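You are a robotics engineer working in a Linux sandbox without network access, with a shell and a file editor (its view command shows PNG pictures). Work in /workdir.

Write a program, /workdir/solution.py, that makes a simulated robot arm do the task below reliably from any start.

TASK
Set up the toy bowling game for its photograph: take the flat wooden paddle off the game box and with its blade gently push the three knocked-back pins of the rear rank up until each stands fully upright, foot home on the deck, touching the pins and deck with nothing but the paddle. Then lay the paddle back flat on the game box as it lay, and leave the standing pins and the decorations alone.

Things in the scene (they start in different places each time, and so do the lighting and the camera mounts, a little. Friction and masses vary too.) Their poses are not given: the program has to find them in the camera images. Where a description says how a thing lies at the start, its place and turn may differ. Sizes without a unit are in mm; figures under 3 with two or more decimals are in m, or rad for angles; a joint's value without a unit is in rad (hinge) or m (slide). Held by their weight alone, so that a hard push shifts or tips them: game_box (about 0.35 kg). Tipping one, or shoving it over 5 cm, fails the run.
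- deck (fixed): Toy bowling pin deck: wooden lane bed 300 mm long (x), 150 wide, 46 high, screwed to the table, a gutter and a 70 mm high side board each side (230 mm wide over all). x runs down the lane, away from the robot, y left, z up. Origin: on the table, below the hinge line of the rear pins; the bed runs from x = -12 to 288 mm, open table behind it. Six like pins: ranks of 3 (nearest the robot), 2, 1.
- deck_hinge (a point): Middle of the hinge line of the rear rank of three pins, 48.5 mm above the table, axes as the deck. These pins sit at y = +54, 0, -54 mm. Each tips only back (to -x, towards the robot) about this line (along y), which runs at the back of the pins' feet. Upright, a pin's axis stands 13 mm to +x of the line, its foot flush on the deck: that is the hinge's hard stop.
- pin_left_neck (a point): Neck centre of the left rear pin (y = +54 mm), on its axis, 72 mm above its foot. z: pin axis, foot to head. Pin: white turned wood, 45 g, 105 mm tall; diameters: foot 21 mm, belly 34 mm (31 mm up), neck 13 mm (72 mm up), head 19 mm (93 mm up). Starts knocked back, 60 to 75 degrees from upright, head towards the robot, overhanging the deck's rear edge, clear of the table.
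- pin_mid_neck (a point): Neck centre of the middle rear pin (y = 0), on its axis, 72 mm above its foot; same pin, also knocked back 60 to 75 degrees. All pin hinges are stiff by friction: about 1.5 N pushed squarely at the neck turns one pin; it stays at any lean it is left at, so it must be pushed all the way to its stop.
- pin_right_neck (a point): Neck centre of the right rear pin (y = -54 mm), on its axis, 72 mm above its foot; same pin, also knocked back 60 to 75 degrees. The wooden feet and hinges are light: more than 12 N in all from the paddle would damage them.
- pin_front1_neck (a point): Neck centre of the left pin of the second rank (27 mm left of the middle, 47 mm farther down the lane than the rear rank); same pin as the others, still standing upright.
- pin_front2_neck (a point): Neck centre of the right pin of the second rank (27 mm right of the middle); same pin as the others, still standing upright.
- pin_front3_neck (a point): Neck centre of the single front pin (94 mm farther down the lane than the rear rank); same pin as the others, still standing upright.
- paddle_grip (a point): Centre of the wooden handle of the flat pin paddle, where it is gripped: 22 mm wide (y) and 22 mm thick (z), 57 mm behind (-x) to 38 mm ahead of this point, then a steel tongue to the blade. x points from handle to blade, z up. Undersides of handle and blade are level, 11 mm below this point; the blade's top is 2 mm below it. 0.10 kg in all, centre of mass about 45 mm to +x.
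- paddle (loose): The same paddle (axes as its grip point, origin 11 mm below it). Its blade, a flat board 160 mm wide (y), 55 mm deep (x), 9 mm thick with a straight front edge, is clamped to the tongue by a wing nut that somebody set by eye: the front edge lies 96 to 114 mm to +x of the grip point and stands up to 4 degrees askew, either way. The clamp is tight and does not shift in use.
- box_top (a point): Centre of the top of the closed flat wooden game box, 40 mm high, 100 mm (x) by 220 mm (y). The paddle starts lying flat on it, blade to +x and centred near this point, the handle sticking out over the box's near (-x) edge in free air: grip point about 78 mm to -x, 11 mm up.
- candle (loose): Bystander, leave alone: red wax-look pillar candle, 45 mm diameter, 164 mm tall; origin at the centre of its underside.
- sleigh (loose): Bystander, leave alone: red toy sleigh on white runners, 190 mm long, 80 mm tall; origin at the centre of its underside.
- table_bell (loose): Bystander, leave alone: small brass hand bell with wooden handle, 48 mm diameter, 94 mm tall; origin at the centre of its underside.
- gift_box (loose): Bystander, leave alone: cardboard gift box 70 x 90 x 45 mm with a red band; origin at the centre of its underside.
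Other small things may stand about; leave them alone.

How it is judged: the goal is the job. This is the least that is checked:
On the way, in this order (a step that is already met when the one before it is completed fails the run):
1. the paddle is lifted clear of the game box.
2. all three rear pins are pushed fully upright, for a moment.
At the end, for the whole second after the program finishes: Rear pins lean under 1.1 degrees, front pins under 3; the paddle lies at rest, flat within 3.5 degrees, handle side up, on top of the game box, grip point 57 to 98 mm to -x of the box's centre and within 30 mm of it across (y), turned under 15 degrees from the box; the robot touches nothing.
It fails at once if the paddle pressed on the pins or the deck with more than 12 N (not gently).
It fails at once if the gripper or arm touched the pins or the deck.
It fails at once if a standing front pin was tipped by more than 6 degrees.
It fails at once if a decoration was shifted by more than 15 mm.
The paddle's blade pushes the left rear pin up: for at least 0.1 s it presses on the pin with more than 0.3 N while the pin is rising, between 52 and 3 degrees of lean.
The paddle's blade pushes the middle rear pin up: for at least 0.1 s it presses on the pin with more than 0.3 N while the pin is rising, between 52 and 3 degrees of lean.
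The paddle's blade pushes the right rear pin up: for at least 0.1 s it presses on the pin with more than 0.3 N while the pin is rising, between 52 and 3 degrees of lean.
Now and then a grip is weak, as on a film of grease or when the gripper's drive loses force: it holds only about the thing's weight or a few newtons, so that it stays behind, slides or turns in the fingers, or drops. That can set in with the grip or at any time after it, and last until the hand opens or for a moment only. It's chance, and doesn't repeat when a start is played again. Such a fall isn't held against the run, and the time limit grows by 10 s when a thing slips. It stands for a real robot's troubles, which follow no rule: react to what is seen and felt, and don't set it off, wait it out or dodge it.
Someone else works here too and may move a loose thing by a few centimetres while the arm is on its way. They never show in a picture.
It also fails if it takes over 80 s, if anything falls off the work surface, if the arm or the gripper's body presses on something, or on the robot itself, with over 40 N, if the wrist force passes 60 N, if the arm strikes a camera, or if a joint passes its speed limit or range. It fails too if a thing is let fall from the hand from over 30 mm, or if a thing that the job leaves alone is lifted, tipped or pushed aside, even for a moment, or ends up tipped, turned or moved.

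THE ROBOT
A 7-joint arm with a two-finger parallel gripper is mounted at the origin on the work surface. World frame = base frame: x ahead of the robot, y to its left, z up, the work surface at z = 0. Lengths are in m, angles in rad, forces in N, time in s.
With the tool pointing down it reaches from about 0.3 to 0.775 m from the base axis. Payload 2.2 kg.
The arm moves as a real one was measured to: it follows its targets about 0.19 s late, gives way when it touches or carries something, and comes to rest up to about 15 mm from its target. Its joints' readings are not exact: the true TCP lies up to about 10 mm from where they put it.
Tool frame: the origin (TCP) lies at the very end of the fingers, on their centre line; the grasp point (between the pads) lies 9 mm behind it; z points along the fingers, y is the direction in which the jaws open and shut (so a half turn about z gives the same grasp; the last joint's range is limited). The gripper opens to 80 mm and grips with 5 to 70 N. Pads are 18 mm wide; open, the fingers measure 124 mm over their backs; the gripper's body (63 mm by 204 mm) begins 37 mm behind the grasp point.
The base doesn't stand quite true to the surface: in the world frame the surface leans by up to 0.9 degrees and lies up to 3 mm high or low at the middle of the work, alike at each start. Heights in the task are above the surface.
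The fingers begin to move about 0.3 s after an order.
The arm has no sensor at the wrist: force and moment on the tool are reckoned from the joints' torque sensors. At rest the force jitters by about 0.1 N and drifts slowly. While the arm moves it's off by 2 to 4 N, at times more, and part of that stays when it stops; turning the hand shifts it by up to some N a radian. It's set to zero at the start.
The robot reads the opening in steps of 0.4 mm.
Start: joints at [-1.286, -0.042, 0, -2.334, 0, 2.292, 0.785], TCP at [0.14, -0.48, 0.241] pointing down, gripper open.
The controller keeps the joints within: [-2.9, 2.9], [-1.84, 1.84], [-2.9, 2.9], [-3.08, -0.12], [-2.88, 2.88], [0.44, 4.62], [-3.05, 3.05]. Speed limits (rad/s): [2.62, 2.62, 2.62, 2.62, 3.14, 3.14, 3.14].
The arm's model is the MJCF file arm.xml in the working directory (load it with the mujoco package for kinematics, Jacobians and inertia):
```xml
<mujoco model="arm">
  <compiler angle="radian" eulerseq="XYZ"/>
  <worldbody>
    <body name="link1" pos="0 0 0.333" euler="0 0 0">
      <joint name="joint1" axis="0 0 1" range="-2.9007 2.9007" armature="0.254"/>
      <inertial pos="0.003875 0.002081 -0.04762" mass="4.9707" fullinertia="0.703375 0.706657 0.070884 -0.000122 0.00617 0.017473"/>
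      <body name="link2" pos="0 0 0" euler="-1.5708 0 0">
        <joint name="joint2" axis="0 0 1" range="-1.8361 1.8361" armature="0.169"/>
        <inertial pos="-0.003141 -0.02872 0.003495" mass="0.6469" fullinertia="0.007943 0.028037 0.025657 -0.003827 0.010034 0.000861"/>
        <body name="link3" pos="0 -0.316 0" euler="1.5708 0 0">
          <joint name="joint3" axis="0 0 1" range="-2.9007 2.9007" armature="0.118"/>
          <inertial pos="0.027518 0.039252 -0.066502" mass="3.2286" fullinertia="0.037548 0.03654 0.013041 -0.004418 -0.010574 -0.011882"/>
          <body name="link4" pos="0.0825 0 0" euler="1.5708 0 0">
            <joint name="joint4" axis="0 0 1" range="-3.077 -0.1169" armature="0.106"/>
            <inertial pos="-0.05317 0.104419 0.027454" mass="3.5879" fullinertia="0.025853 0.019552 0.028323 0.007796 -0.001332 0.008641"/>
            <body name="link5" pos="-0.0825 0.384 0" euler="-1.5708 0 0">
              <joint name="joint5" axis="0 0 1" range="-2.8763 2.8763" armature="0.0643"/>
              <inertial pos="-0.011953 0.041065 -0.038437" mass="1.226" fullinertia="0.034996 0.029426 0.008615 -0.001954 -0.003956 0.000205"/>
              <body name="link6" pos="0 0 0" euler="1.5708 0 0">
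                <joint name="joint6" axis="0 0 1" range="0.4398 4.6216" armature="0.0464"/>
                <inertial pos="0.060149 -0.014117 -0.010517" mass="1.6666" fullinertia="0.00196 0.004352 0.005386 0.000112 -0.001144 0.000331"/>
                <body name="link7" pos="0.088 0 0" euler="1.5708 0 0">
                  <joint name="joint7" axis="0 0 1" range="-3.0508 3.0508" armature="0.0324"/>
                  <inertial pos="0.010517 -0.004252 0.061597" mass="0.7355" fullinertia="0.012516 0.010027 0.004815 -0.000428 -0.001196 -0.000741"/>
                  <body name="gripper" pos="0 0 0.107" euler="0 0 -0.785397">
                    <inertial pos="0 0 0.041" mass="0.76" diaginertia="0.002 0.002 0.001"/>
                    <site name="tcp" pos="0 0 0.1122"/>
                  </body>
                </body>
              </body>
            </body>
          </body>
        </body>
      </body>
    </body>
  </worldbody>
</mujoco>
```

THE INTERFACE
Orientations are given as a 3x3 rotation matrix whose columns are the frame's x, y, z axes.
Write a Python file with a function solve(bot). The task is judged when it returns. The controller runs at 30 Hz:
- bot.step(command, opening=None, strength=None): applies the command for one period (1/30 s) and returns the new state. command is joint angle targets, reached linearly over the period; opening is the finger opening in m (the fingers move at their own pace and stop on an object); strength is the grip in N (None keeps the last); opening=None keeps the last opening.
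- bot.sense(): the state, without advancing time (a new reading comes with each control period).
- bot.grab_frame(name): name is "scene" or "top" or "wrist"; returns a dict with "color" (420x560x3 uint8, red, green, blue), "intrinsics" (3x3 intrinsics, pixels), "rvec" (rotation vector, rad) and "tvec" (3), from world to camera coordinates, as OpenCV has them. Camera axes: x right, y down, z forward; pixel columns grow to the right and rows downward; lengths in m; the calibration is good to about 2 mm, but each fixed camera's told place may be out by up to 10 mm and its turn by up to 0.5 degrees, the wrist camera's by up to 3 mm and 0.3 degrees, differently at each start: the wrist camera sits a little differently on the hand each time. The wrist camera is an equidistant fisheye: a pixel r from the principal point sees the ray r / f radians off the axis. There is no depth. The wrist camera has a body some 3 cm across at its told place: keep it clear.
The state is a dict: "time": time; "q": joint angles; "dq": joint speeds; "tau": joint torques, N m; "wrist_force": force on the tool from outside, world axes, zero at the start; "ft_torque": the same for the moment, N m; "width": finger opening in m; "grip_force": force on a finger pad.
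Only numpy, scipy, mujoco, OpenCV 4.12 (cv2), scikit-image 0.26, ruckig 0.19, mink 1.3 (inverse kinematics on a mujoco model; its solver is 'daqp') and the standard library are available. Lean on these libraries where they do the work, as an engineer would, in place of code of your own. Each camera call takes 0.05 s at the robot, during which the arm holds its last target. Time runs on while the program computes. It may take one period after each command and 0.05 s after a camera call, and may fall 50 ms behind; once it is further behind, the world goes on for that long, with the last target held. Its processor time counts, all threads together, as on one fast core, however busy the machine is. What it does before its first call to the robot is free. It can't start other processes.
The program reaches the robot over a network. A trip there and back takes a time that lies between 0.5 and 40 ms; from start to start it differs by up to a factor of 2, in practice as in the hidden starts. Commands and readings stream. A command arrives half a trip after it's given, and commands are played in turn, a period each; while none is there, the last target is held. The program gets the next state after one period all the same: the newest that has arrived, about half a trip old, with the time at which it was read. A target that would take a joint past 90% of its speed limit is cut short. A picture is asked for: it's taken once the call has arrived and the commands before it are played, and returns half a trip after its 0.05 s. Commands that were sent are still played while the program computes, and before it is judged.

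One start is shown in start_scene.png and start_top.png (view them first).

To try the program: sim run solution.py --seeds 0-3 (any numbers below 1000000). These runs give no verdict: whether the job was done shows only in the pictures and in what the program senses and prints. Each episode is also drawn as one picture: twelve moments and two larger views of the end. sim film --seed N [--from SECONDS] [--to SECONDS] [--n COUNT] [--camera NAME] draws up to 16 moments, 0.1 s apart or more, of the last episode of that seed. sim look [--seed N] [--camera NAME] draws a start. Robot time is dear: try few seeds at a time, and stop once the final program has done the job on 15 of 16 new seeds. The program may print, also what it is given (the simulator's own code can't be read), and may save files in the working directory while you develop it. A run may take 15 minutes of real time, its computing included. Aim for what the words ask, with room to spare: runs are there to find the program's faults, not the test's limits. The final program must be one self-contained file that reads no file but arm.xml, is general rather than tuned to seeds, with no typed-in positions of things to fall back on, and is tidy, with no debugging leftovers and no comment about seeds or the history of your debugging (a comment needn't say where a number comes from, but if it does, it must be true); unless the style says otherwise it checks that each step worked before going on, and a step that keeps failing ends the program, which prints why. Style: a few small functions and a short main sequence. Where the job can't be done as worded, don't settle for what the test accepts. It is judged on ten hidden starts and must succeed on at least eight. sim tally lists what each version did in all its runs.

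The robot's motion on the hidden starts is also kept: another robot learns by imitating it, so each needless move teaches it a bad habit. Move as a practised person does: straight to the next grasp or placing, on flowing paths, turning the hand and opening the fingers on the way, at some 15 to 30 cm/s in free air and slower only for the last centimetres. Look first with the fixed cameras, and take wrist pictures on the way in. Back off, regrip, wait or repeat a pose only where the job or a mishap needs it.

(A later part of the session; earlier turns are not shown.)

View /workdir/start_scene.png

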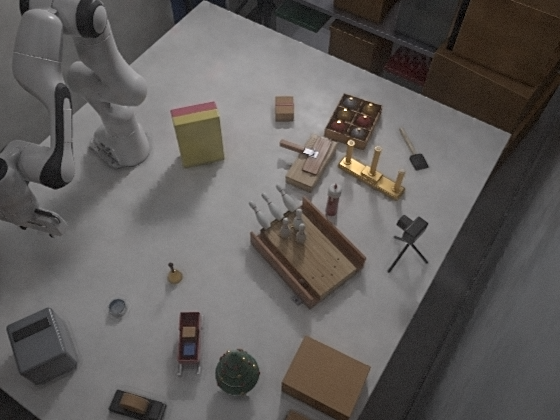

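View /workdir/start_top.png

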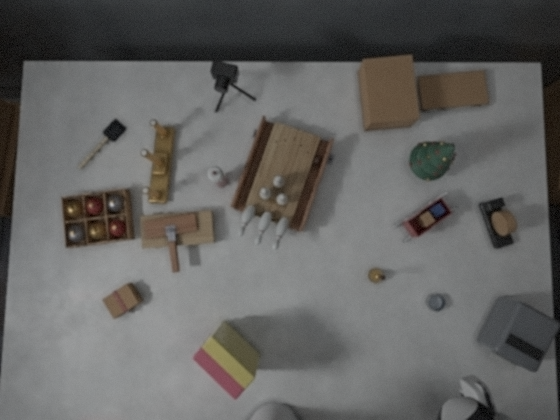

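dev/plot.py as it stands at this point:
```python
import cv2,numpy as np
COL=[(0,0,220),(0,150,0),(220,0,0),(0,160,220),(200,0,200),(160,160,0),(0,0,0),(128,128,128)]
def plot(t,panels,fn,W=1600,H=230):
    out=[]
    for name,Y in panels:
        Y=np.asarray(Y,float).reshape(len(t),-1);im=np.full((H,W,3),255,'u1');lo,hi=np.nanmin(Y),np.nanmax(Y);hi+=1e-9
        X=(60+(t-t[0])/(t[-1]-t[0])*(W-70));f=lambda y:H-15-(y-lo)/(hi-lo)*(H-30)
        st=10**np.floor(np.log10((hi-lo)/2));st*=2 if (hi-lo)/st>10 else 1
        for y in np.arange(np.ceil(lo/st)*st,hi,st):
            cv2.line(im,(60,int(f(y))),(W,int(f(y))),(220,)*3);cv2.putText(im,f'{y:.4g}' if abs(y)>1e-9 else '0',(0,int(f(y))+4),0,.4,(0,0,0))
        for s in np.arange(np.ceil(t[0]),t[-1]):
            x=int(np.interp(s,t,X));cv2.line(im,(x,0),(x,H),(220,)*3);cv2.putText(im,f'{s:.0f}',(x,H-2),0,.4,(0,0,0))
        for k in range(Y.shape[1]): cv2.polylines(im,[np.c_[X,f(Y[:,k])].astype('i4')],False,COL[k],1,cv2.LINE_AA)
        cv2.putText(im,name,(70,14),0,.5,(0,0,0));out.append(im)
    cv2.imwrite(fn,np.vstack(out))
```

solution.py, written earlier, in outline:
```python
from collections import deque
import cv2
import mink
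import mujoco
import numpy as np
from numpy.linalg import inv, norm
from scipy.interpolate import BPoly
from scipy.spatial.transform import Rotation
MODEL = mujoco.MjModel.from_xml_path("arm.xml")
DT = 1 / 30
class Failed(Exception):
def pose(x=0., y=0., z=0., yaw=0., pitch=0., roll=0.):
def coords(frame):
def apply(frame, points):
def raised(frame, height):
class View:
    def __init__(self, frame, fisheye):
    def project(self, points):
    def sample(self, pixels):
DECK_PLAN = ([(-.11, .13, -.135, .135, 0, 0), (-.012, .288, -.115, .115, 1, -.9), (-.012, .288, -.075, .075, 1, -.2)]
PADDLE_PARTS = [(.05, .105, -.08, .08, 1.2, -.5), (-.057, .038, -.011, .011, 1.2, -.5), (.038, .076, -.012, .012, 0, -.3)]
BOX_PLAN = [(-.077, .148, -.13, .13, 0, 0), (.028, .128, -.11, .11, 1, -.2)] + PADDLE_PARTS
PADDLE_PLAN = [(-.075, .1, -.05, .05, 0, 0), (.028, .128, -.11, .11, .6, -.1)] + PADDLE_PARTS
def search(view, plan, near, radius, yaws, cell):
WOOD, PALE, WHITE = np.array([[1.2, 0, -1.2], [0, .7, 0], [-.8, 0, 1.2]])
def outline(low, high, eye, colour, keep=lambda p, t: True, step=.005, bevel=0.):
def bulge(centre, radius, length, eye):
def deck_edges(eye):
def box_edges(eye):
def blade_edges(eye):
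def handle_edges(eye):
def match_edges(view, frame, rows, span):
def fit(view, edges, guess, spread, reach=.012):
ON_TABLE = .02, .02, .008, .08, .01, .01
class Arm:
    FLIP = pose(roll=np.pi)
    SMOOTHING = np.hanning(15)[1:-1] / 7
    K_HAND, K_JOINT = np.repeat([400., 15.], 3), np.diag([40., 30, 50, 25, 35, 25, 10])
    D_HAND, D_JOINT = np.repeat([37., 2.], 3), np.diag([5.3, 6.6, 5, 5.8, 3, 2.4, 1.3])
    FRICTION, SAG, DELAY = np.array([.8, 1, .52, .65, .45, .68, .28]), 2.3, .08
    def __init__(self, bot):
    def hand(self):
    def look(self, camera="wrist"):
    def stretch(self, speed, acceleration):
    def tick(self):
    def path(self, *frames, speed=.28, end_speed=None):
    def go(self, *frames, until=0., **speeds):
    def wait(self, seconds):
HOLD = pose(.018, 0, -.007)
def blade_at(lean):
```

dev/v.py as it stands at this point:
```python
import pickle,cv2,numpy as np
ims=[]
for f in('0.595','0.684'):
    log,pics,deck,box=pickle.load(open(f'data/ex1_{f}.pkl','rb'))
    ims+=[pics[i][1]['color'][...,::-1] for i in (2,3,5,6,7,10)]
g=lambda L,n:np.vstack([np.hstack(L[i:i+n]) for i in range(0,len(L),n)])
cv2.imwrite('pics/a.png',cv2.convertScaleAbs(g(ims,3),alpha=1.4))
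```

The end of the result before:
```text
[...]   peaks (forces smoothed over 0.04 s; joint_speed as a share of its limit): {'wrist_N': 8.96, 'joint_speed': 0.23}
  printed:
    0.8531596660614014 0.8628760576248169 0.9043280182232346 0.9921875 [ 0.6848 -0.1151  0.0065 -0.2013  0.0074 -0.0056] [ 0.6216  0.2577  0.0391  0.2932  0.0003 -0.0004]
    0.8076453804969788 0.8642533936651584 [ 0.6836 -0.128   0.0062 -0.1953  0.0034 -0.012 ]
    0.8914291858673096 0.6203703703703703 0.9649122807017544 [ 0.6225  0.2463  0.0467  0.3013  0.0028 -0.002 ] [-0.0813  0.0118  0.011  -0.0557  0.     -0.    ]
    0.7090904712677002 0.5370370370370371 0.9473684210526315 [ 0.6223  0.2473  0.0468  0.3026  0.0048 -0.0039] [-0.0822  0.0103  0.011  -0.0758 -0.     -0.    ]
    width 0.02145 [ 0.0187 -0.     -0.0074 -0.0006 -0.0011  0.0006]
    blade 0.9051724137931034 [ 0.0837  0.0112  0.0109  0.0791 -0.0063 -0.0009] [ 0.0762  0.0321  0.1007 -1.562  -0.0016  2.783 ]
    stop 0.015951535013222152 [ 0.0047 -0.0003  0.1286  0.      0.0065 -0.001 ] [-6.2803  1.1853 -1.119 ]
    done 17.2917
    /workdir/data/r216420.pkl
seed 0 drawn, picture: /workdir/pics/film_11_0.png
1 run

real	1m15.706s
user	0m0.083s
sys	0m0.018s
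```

```bash
cd /workdir; cat > dev/show.py <<'E'
import sys,pickle,cv2,numpy as np,mujoco
sys.path.insert(0,'/workdir');sys.dont_write_bytecode=True
import solution as S
from plot import plot
np.set_printoptions(precision=4,suppress=True,linewidth=170)
M=S.MODEL;D=mujoco.MjData(M)
def fk(q): D.qpos[:]=q;mujoco.mj_kinematics(M,D);T=np.eye(4);T[:3,:3]=D.site_xmat[0].reshape(3,3);T[:3,3]=D.site_xpos[0];return T@S.Arm.FLIP
if __name__=='__main__':
  log,pics,deck=pickle.load(open(sys.argv[1],'rb'))[:3]
  t=np.array([l[2]['time'] for l in log]);ref=np.array([l[1] for l in log]);P=np.array([S.coords(fk(l[2]['q'])) for l in log])
  E=P-np.stack([np.interp(t-.08,t,r) for r in ref.T],1);G=lambda k:np.array([l[2][k] for l in log])
  v=np.linalg.norm(np.gradient(P[:,:3],t,axis=0),axis=1)
  m=(t>float(sys.argv[2]))&(t<float(sys.argv[3])) if len(sys.argv)>2 else t>0
  plot(t[m],[(n,y[m]) for n,y in[('pos',P[:,:3]),('speed',v),('err mm',np.clip(E[:,:3]*1e3,-12,12)),('err deg',np.degrees(E[:,3:])),('F',G('wrist_force')),('T',G('ft_torque')),('width,grip',np.c_[G('width')*1e3,G('grip_force')])]],'pics/b.png')
  ims=[]
  for k,(n,f,s,i) in enumerate(pics):
    im=cv2.convertScaleAbs(f['color'][...,::-1],alpha=1.3);cv2.putText(im,f"{k} {s['time']:.1f}",(5,410),0,.7,(255,0,0),2);ims.append(im)
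  ims=ims[1:];ims+=[ims[0]*0]*(-len(ims)%4)
  cv2.imwrite('pics/a.png',np.vstack([np.hstack(ims[i:i+4]) for i in range(0,len(ims),4)]))
E
python dev/show.py data/r216420.pkl
```

View /workdir/pics/a.png

View /workdir/pics/b.png

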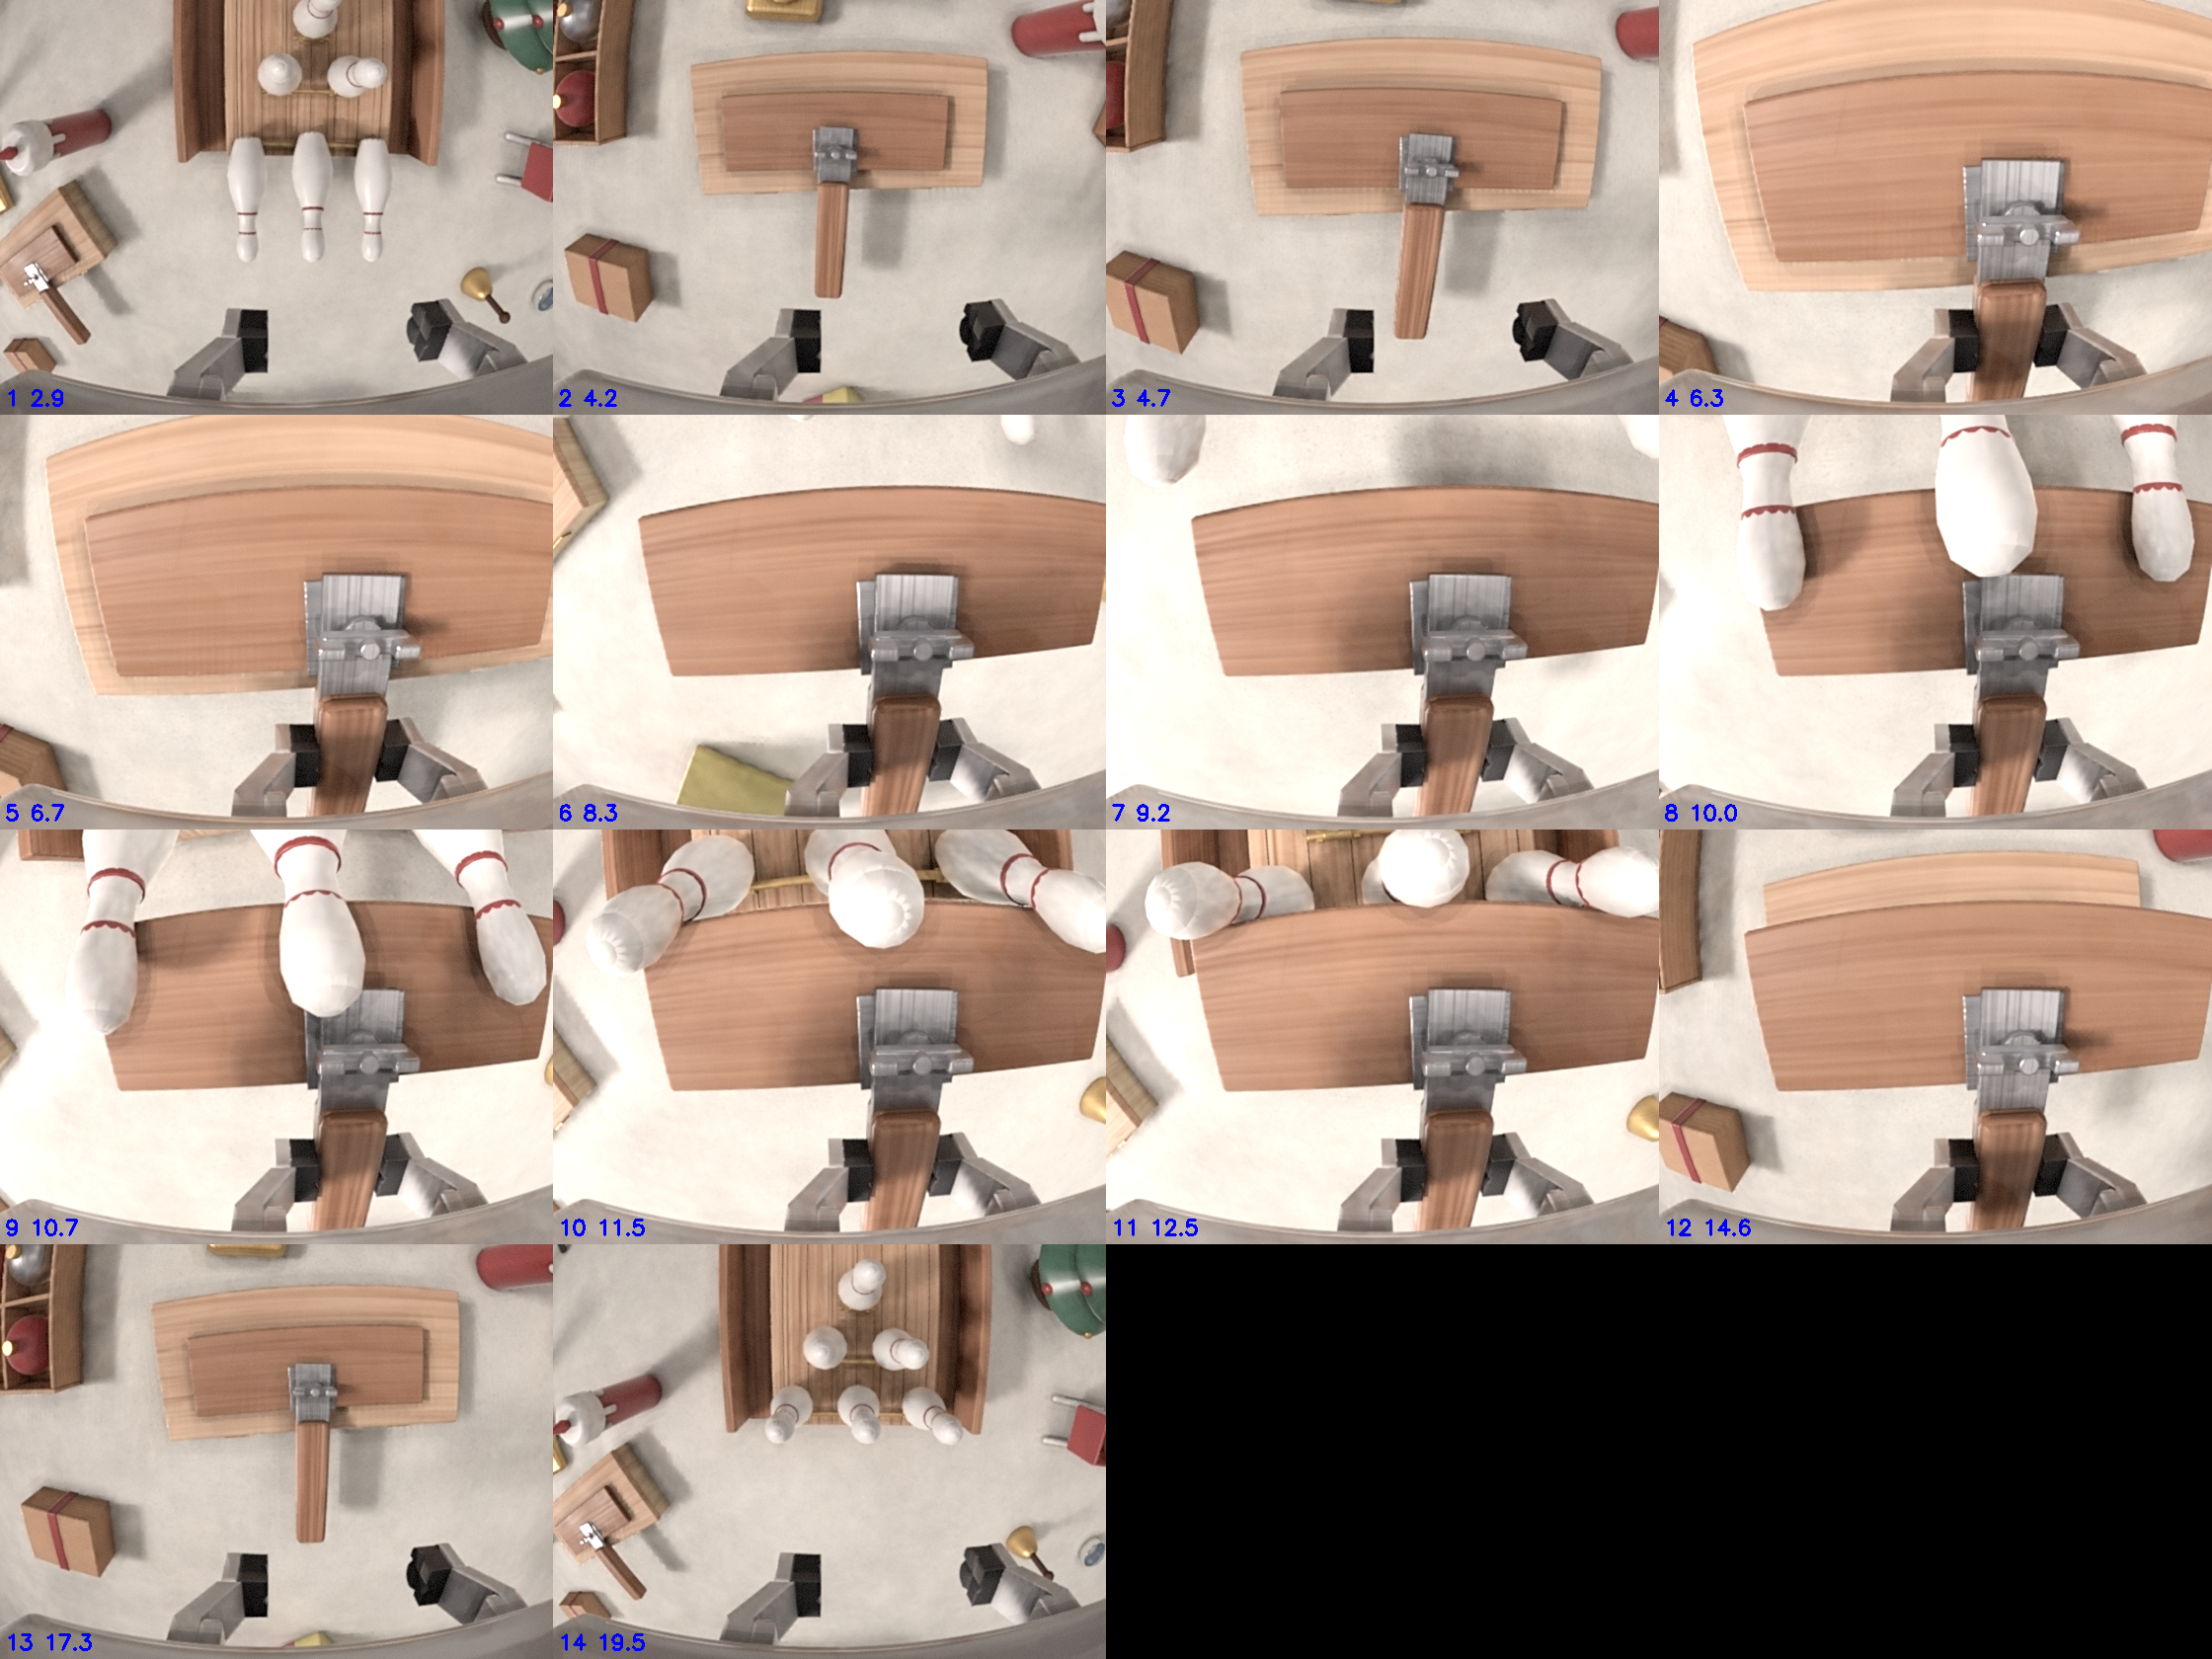

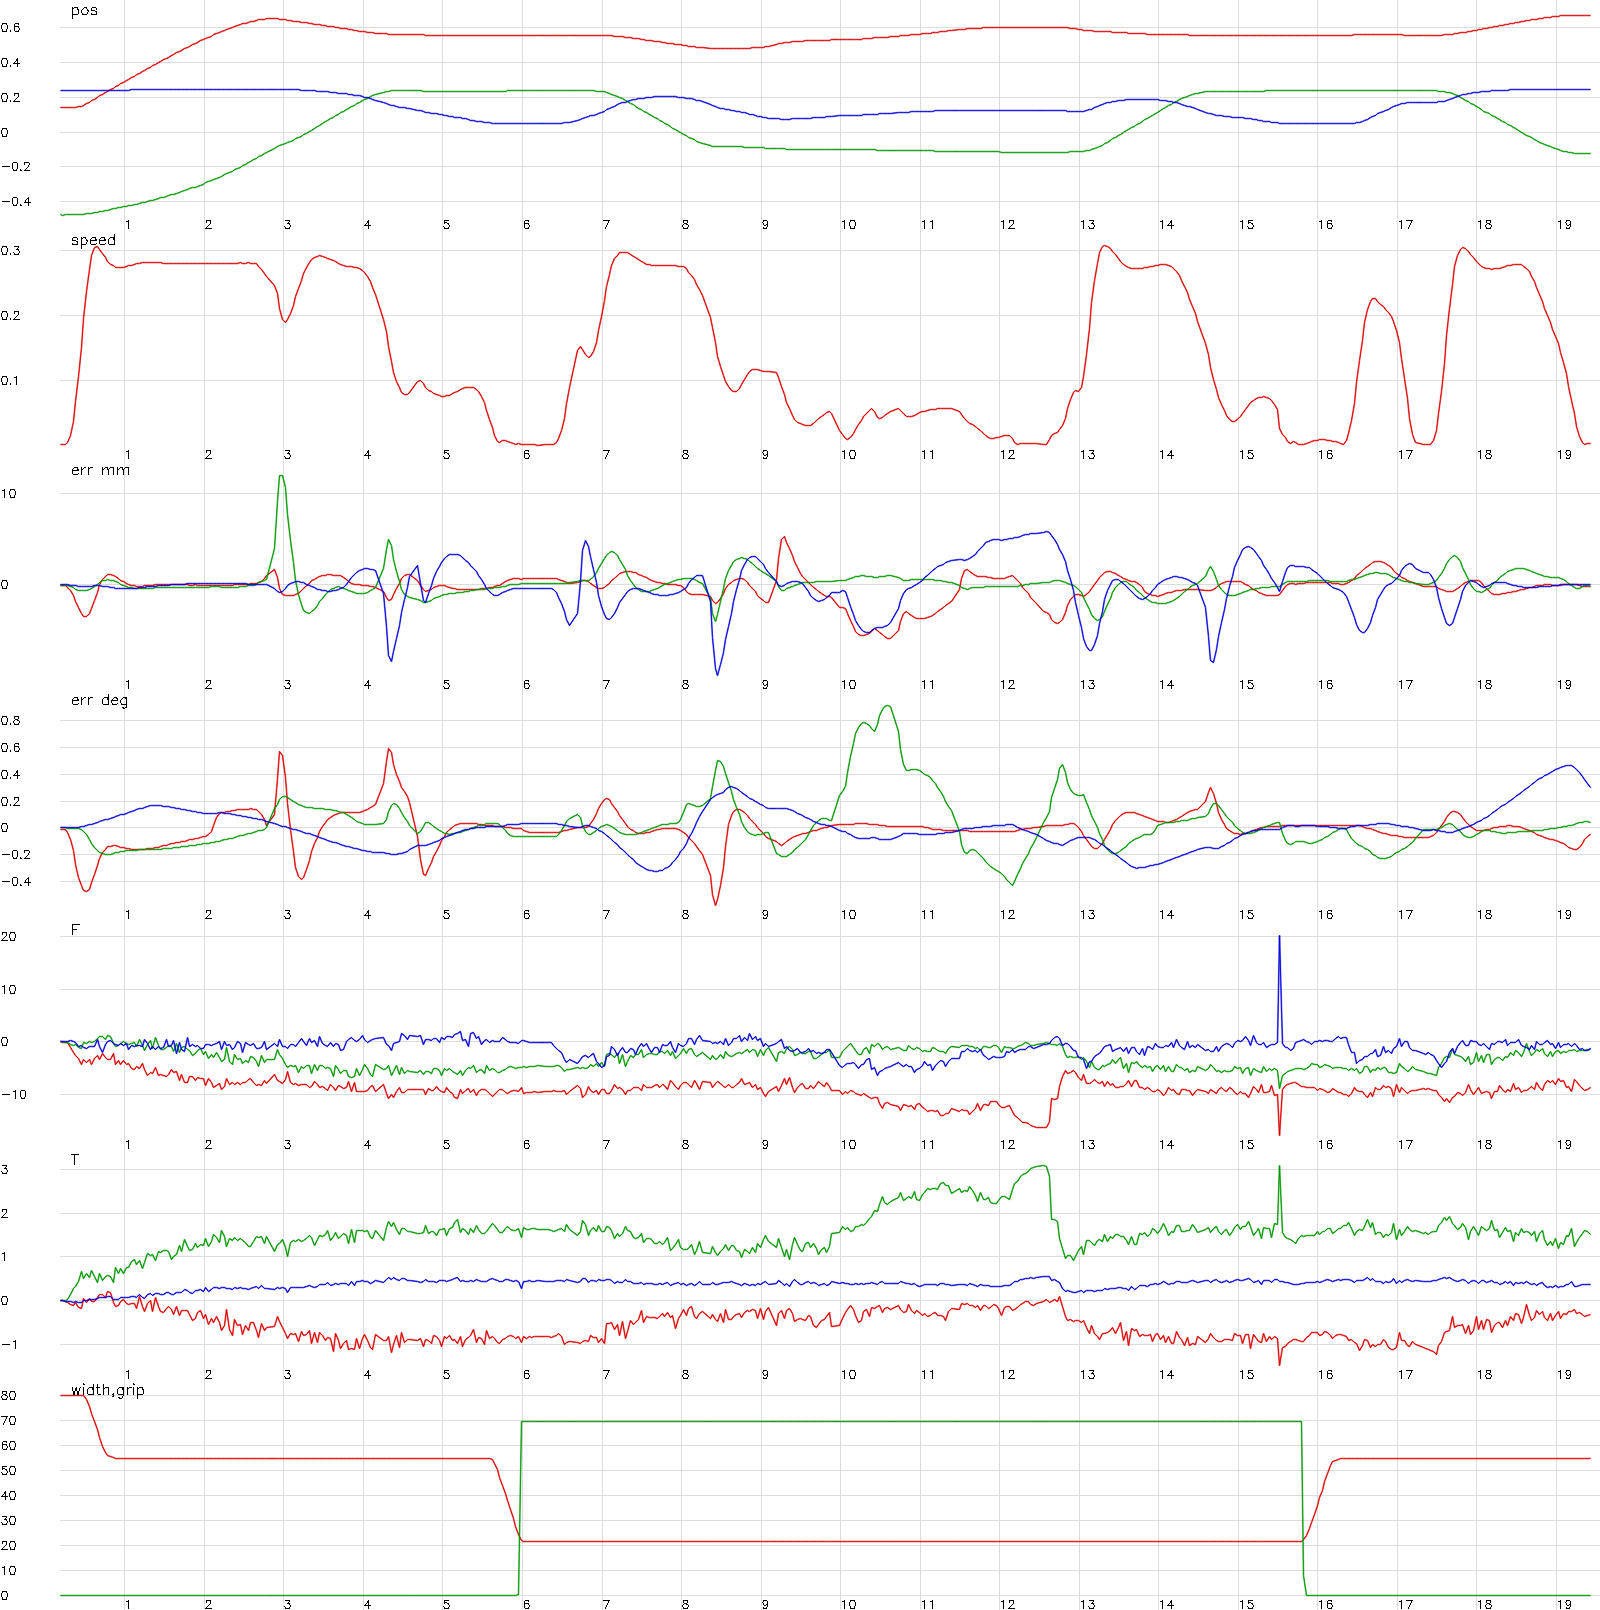

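```bash
cd /workdir; cat > dev/ov.py <<'E'
from show import *
def ov(f,v,items,sc=2):
    im=cv2.convertScaleAbs(cv2.resize(f['color'][...,::-1],None,fx=sc,fy=sc,interpolation=cv2.INTER_CUBIC),alpha=1.3)
    for e,T in items:
        rows=e(S.apply(S.inv(T),v.eye));uv=v.project(S.apply(T,rows[:,:3]));tg,n,w=S.match_edges(v,T,rows,4)
        for p,a,b in zip(uv,np.linalg.norm(tg-uv,axis=1),w): cv2.circle(im,tuple(((p+.5)*sc*8-4).astype(int)),10,(0,255,0) if a<1.3 and b>.3 else (0,0,255),-1,cv2.LINE_AA,3)
    return im
E
cat > dev/t3.py <<'E'
from ov import *
log,pics,deck=pickle.load(open('data/r216420.pkl','rb'))
box=S.pose(0.6225,0.2463,0.0467,0.3013,0.0028,-0.002);ims=[]
for k in (2,3,13):
  v=S.View(pics[k][1],True);box,q=S.fit(v,S.box_edges,box,S.ON_TABLE)
  for bev in(.002,.003,.004,.005):
   for hw in (.011,.0105):
    e=lambda eye:S.outline([-.057,-hw,-.011],[.038,hw,.011],eye,S.WOOD,step=.002,bevel=bev)
    p,q=S.fit(v,e,box@S.pose(-.081,.011,.011,-.06),(.01,.01,.0005,.08,.003,.003),.008);print(k,bev,hw,q,S.coords(S.inv(box)@p))
    if bev==.003 and hw==.011: ims.append(ov(pics[k][1],v,[(e,p)],5)[700:1800,1100:1750])
cv2.imwrite('pics/a.png',np.hstack(ims))
E
python dev/t3.py
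```

View /workdir/pics/a.png

```text
2 0.002 0.011 0.5701754385964912 [-0.0816  0.0118  0.011  -0.0523  0.      0.    ]
2 0.002 0.0105 0.8839285714285714 [-0.0817  0.0118  0.0109 -0.0745 -0.      0.    ]
2 0.003 0.011 0.6018518518518519 [-0.0813  0.0117  0.011  -0.0549  0.     -0.    ]
2 0.003 0.0105 0.9259259259259259 [-0.0814  0.0117  0.0109 -0.0762 -0.      0.    ]
2 0.004 0.011 0.6862745098039216 [-0.0811  0.0115  0.011  -0.0608  0.      0.    ]
2 0.004 0.0105 0.96 [-0.0811  0.0116  0.0109 -0.0773 -0.      0.    ]
2 0.005 0.011 0.7083333333333334 [-0.0809  0.0113  0.0109 -0.0676  0.      0.    ]
2 0.005 0.0105 0.9583333333333334 [-0.0808  0.0117  0.011  -0.0783 -0.0001 -0.0001]
3 0.002 0.011 0.5175438596491229 [-0.0825  0.0102  0.011  -0.0743 -0.     -0.    ]
3 0.002 0.0105 0.5178571428571429 [-0.0825  0.0108  0.011  -0.0752 -0.     -0.0001]
3 0.003 0.011 0.5370370370370371 [-0.0822  0.0103  0.011  -0.0752 -0.     -0.    ]
3 0.003 0.0105 0.5185185185185185 [-0.0822  0.0109  0.011  -0.0752 -0.     -0.0001]
3 0.004 0.011 0.5392156862745098 [-0.0819  0.0104  0.011  -0.076  -0.     -0.    ]
3 0.004 0.0105 0.78 [-0.0783  0.0111  0.0109 -0.0702 -0.     -0.0003]
3 0.005 0.011 0.5416666666666666 [-0.0809  0.0104  0.011  -0.0769 -0.     -0.    ]
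3 0.005 0.0105 0.9375 [-0.0773  0.011   0.0108 -0.0765 -0.0002 -0.0004]
13 0.002 0.011 0.49122807017543857 [-0.081   0.0088  0.011  -0.0266  0.     -0.0002]
13 0.002 0.0105 0.7410714285714286 [-0.081   0.0086  0.0109 -0.0431  0.     -0.0003]
13 0.003 0.011 0.49074074074074076 [-0.0808  0.0086  0.011  -0.0329  0.     -0.0001]
13 0.003 0.0105 0.8796296296296297 [-0.0808  0.0086  0.0109 -0.0462 -0.     -0.0004]
13 0.004 0.011 0.5686274509803921 [-0.0806  0.0083  0.011  -0.04    0.     -0.0001]
13 0.004 0.0105 0.94 [-0.0805  0.0086  0.0109 -0.0502 -0.     -0.0005]
13 0.005 0.011 0.6666666666666666 [-0.0803  0.0084  0.011  -0.0401  0.     -0.0001]
13 0.005 0.0105 0.9583333333333334 [-0.0803  0.0086  0.0109 -0.0525 -0.0001 -0.0005]
```

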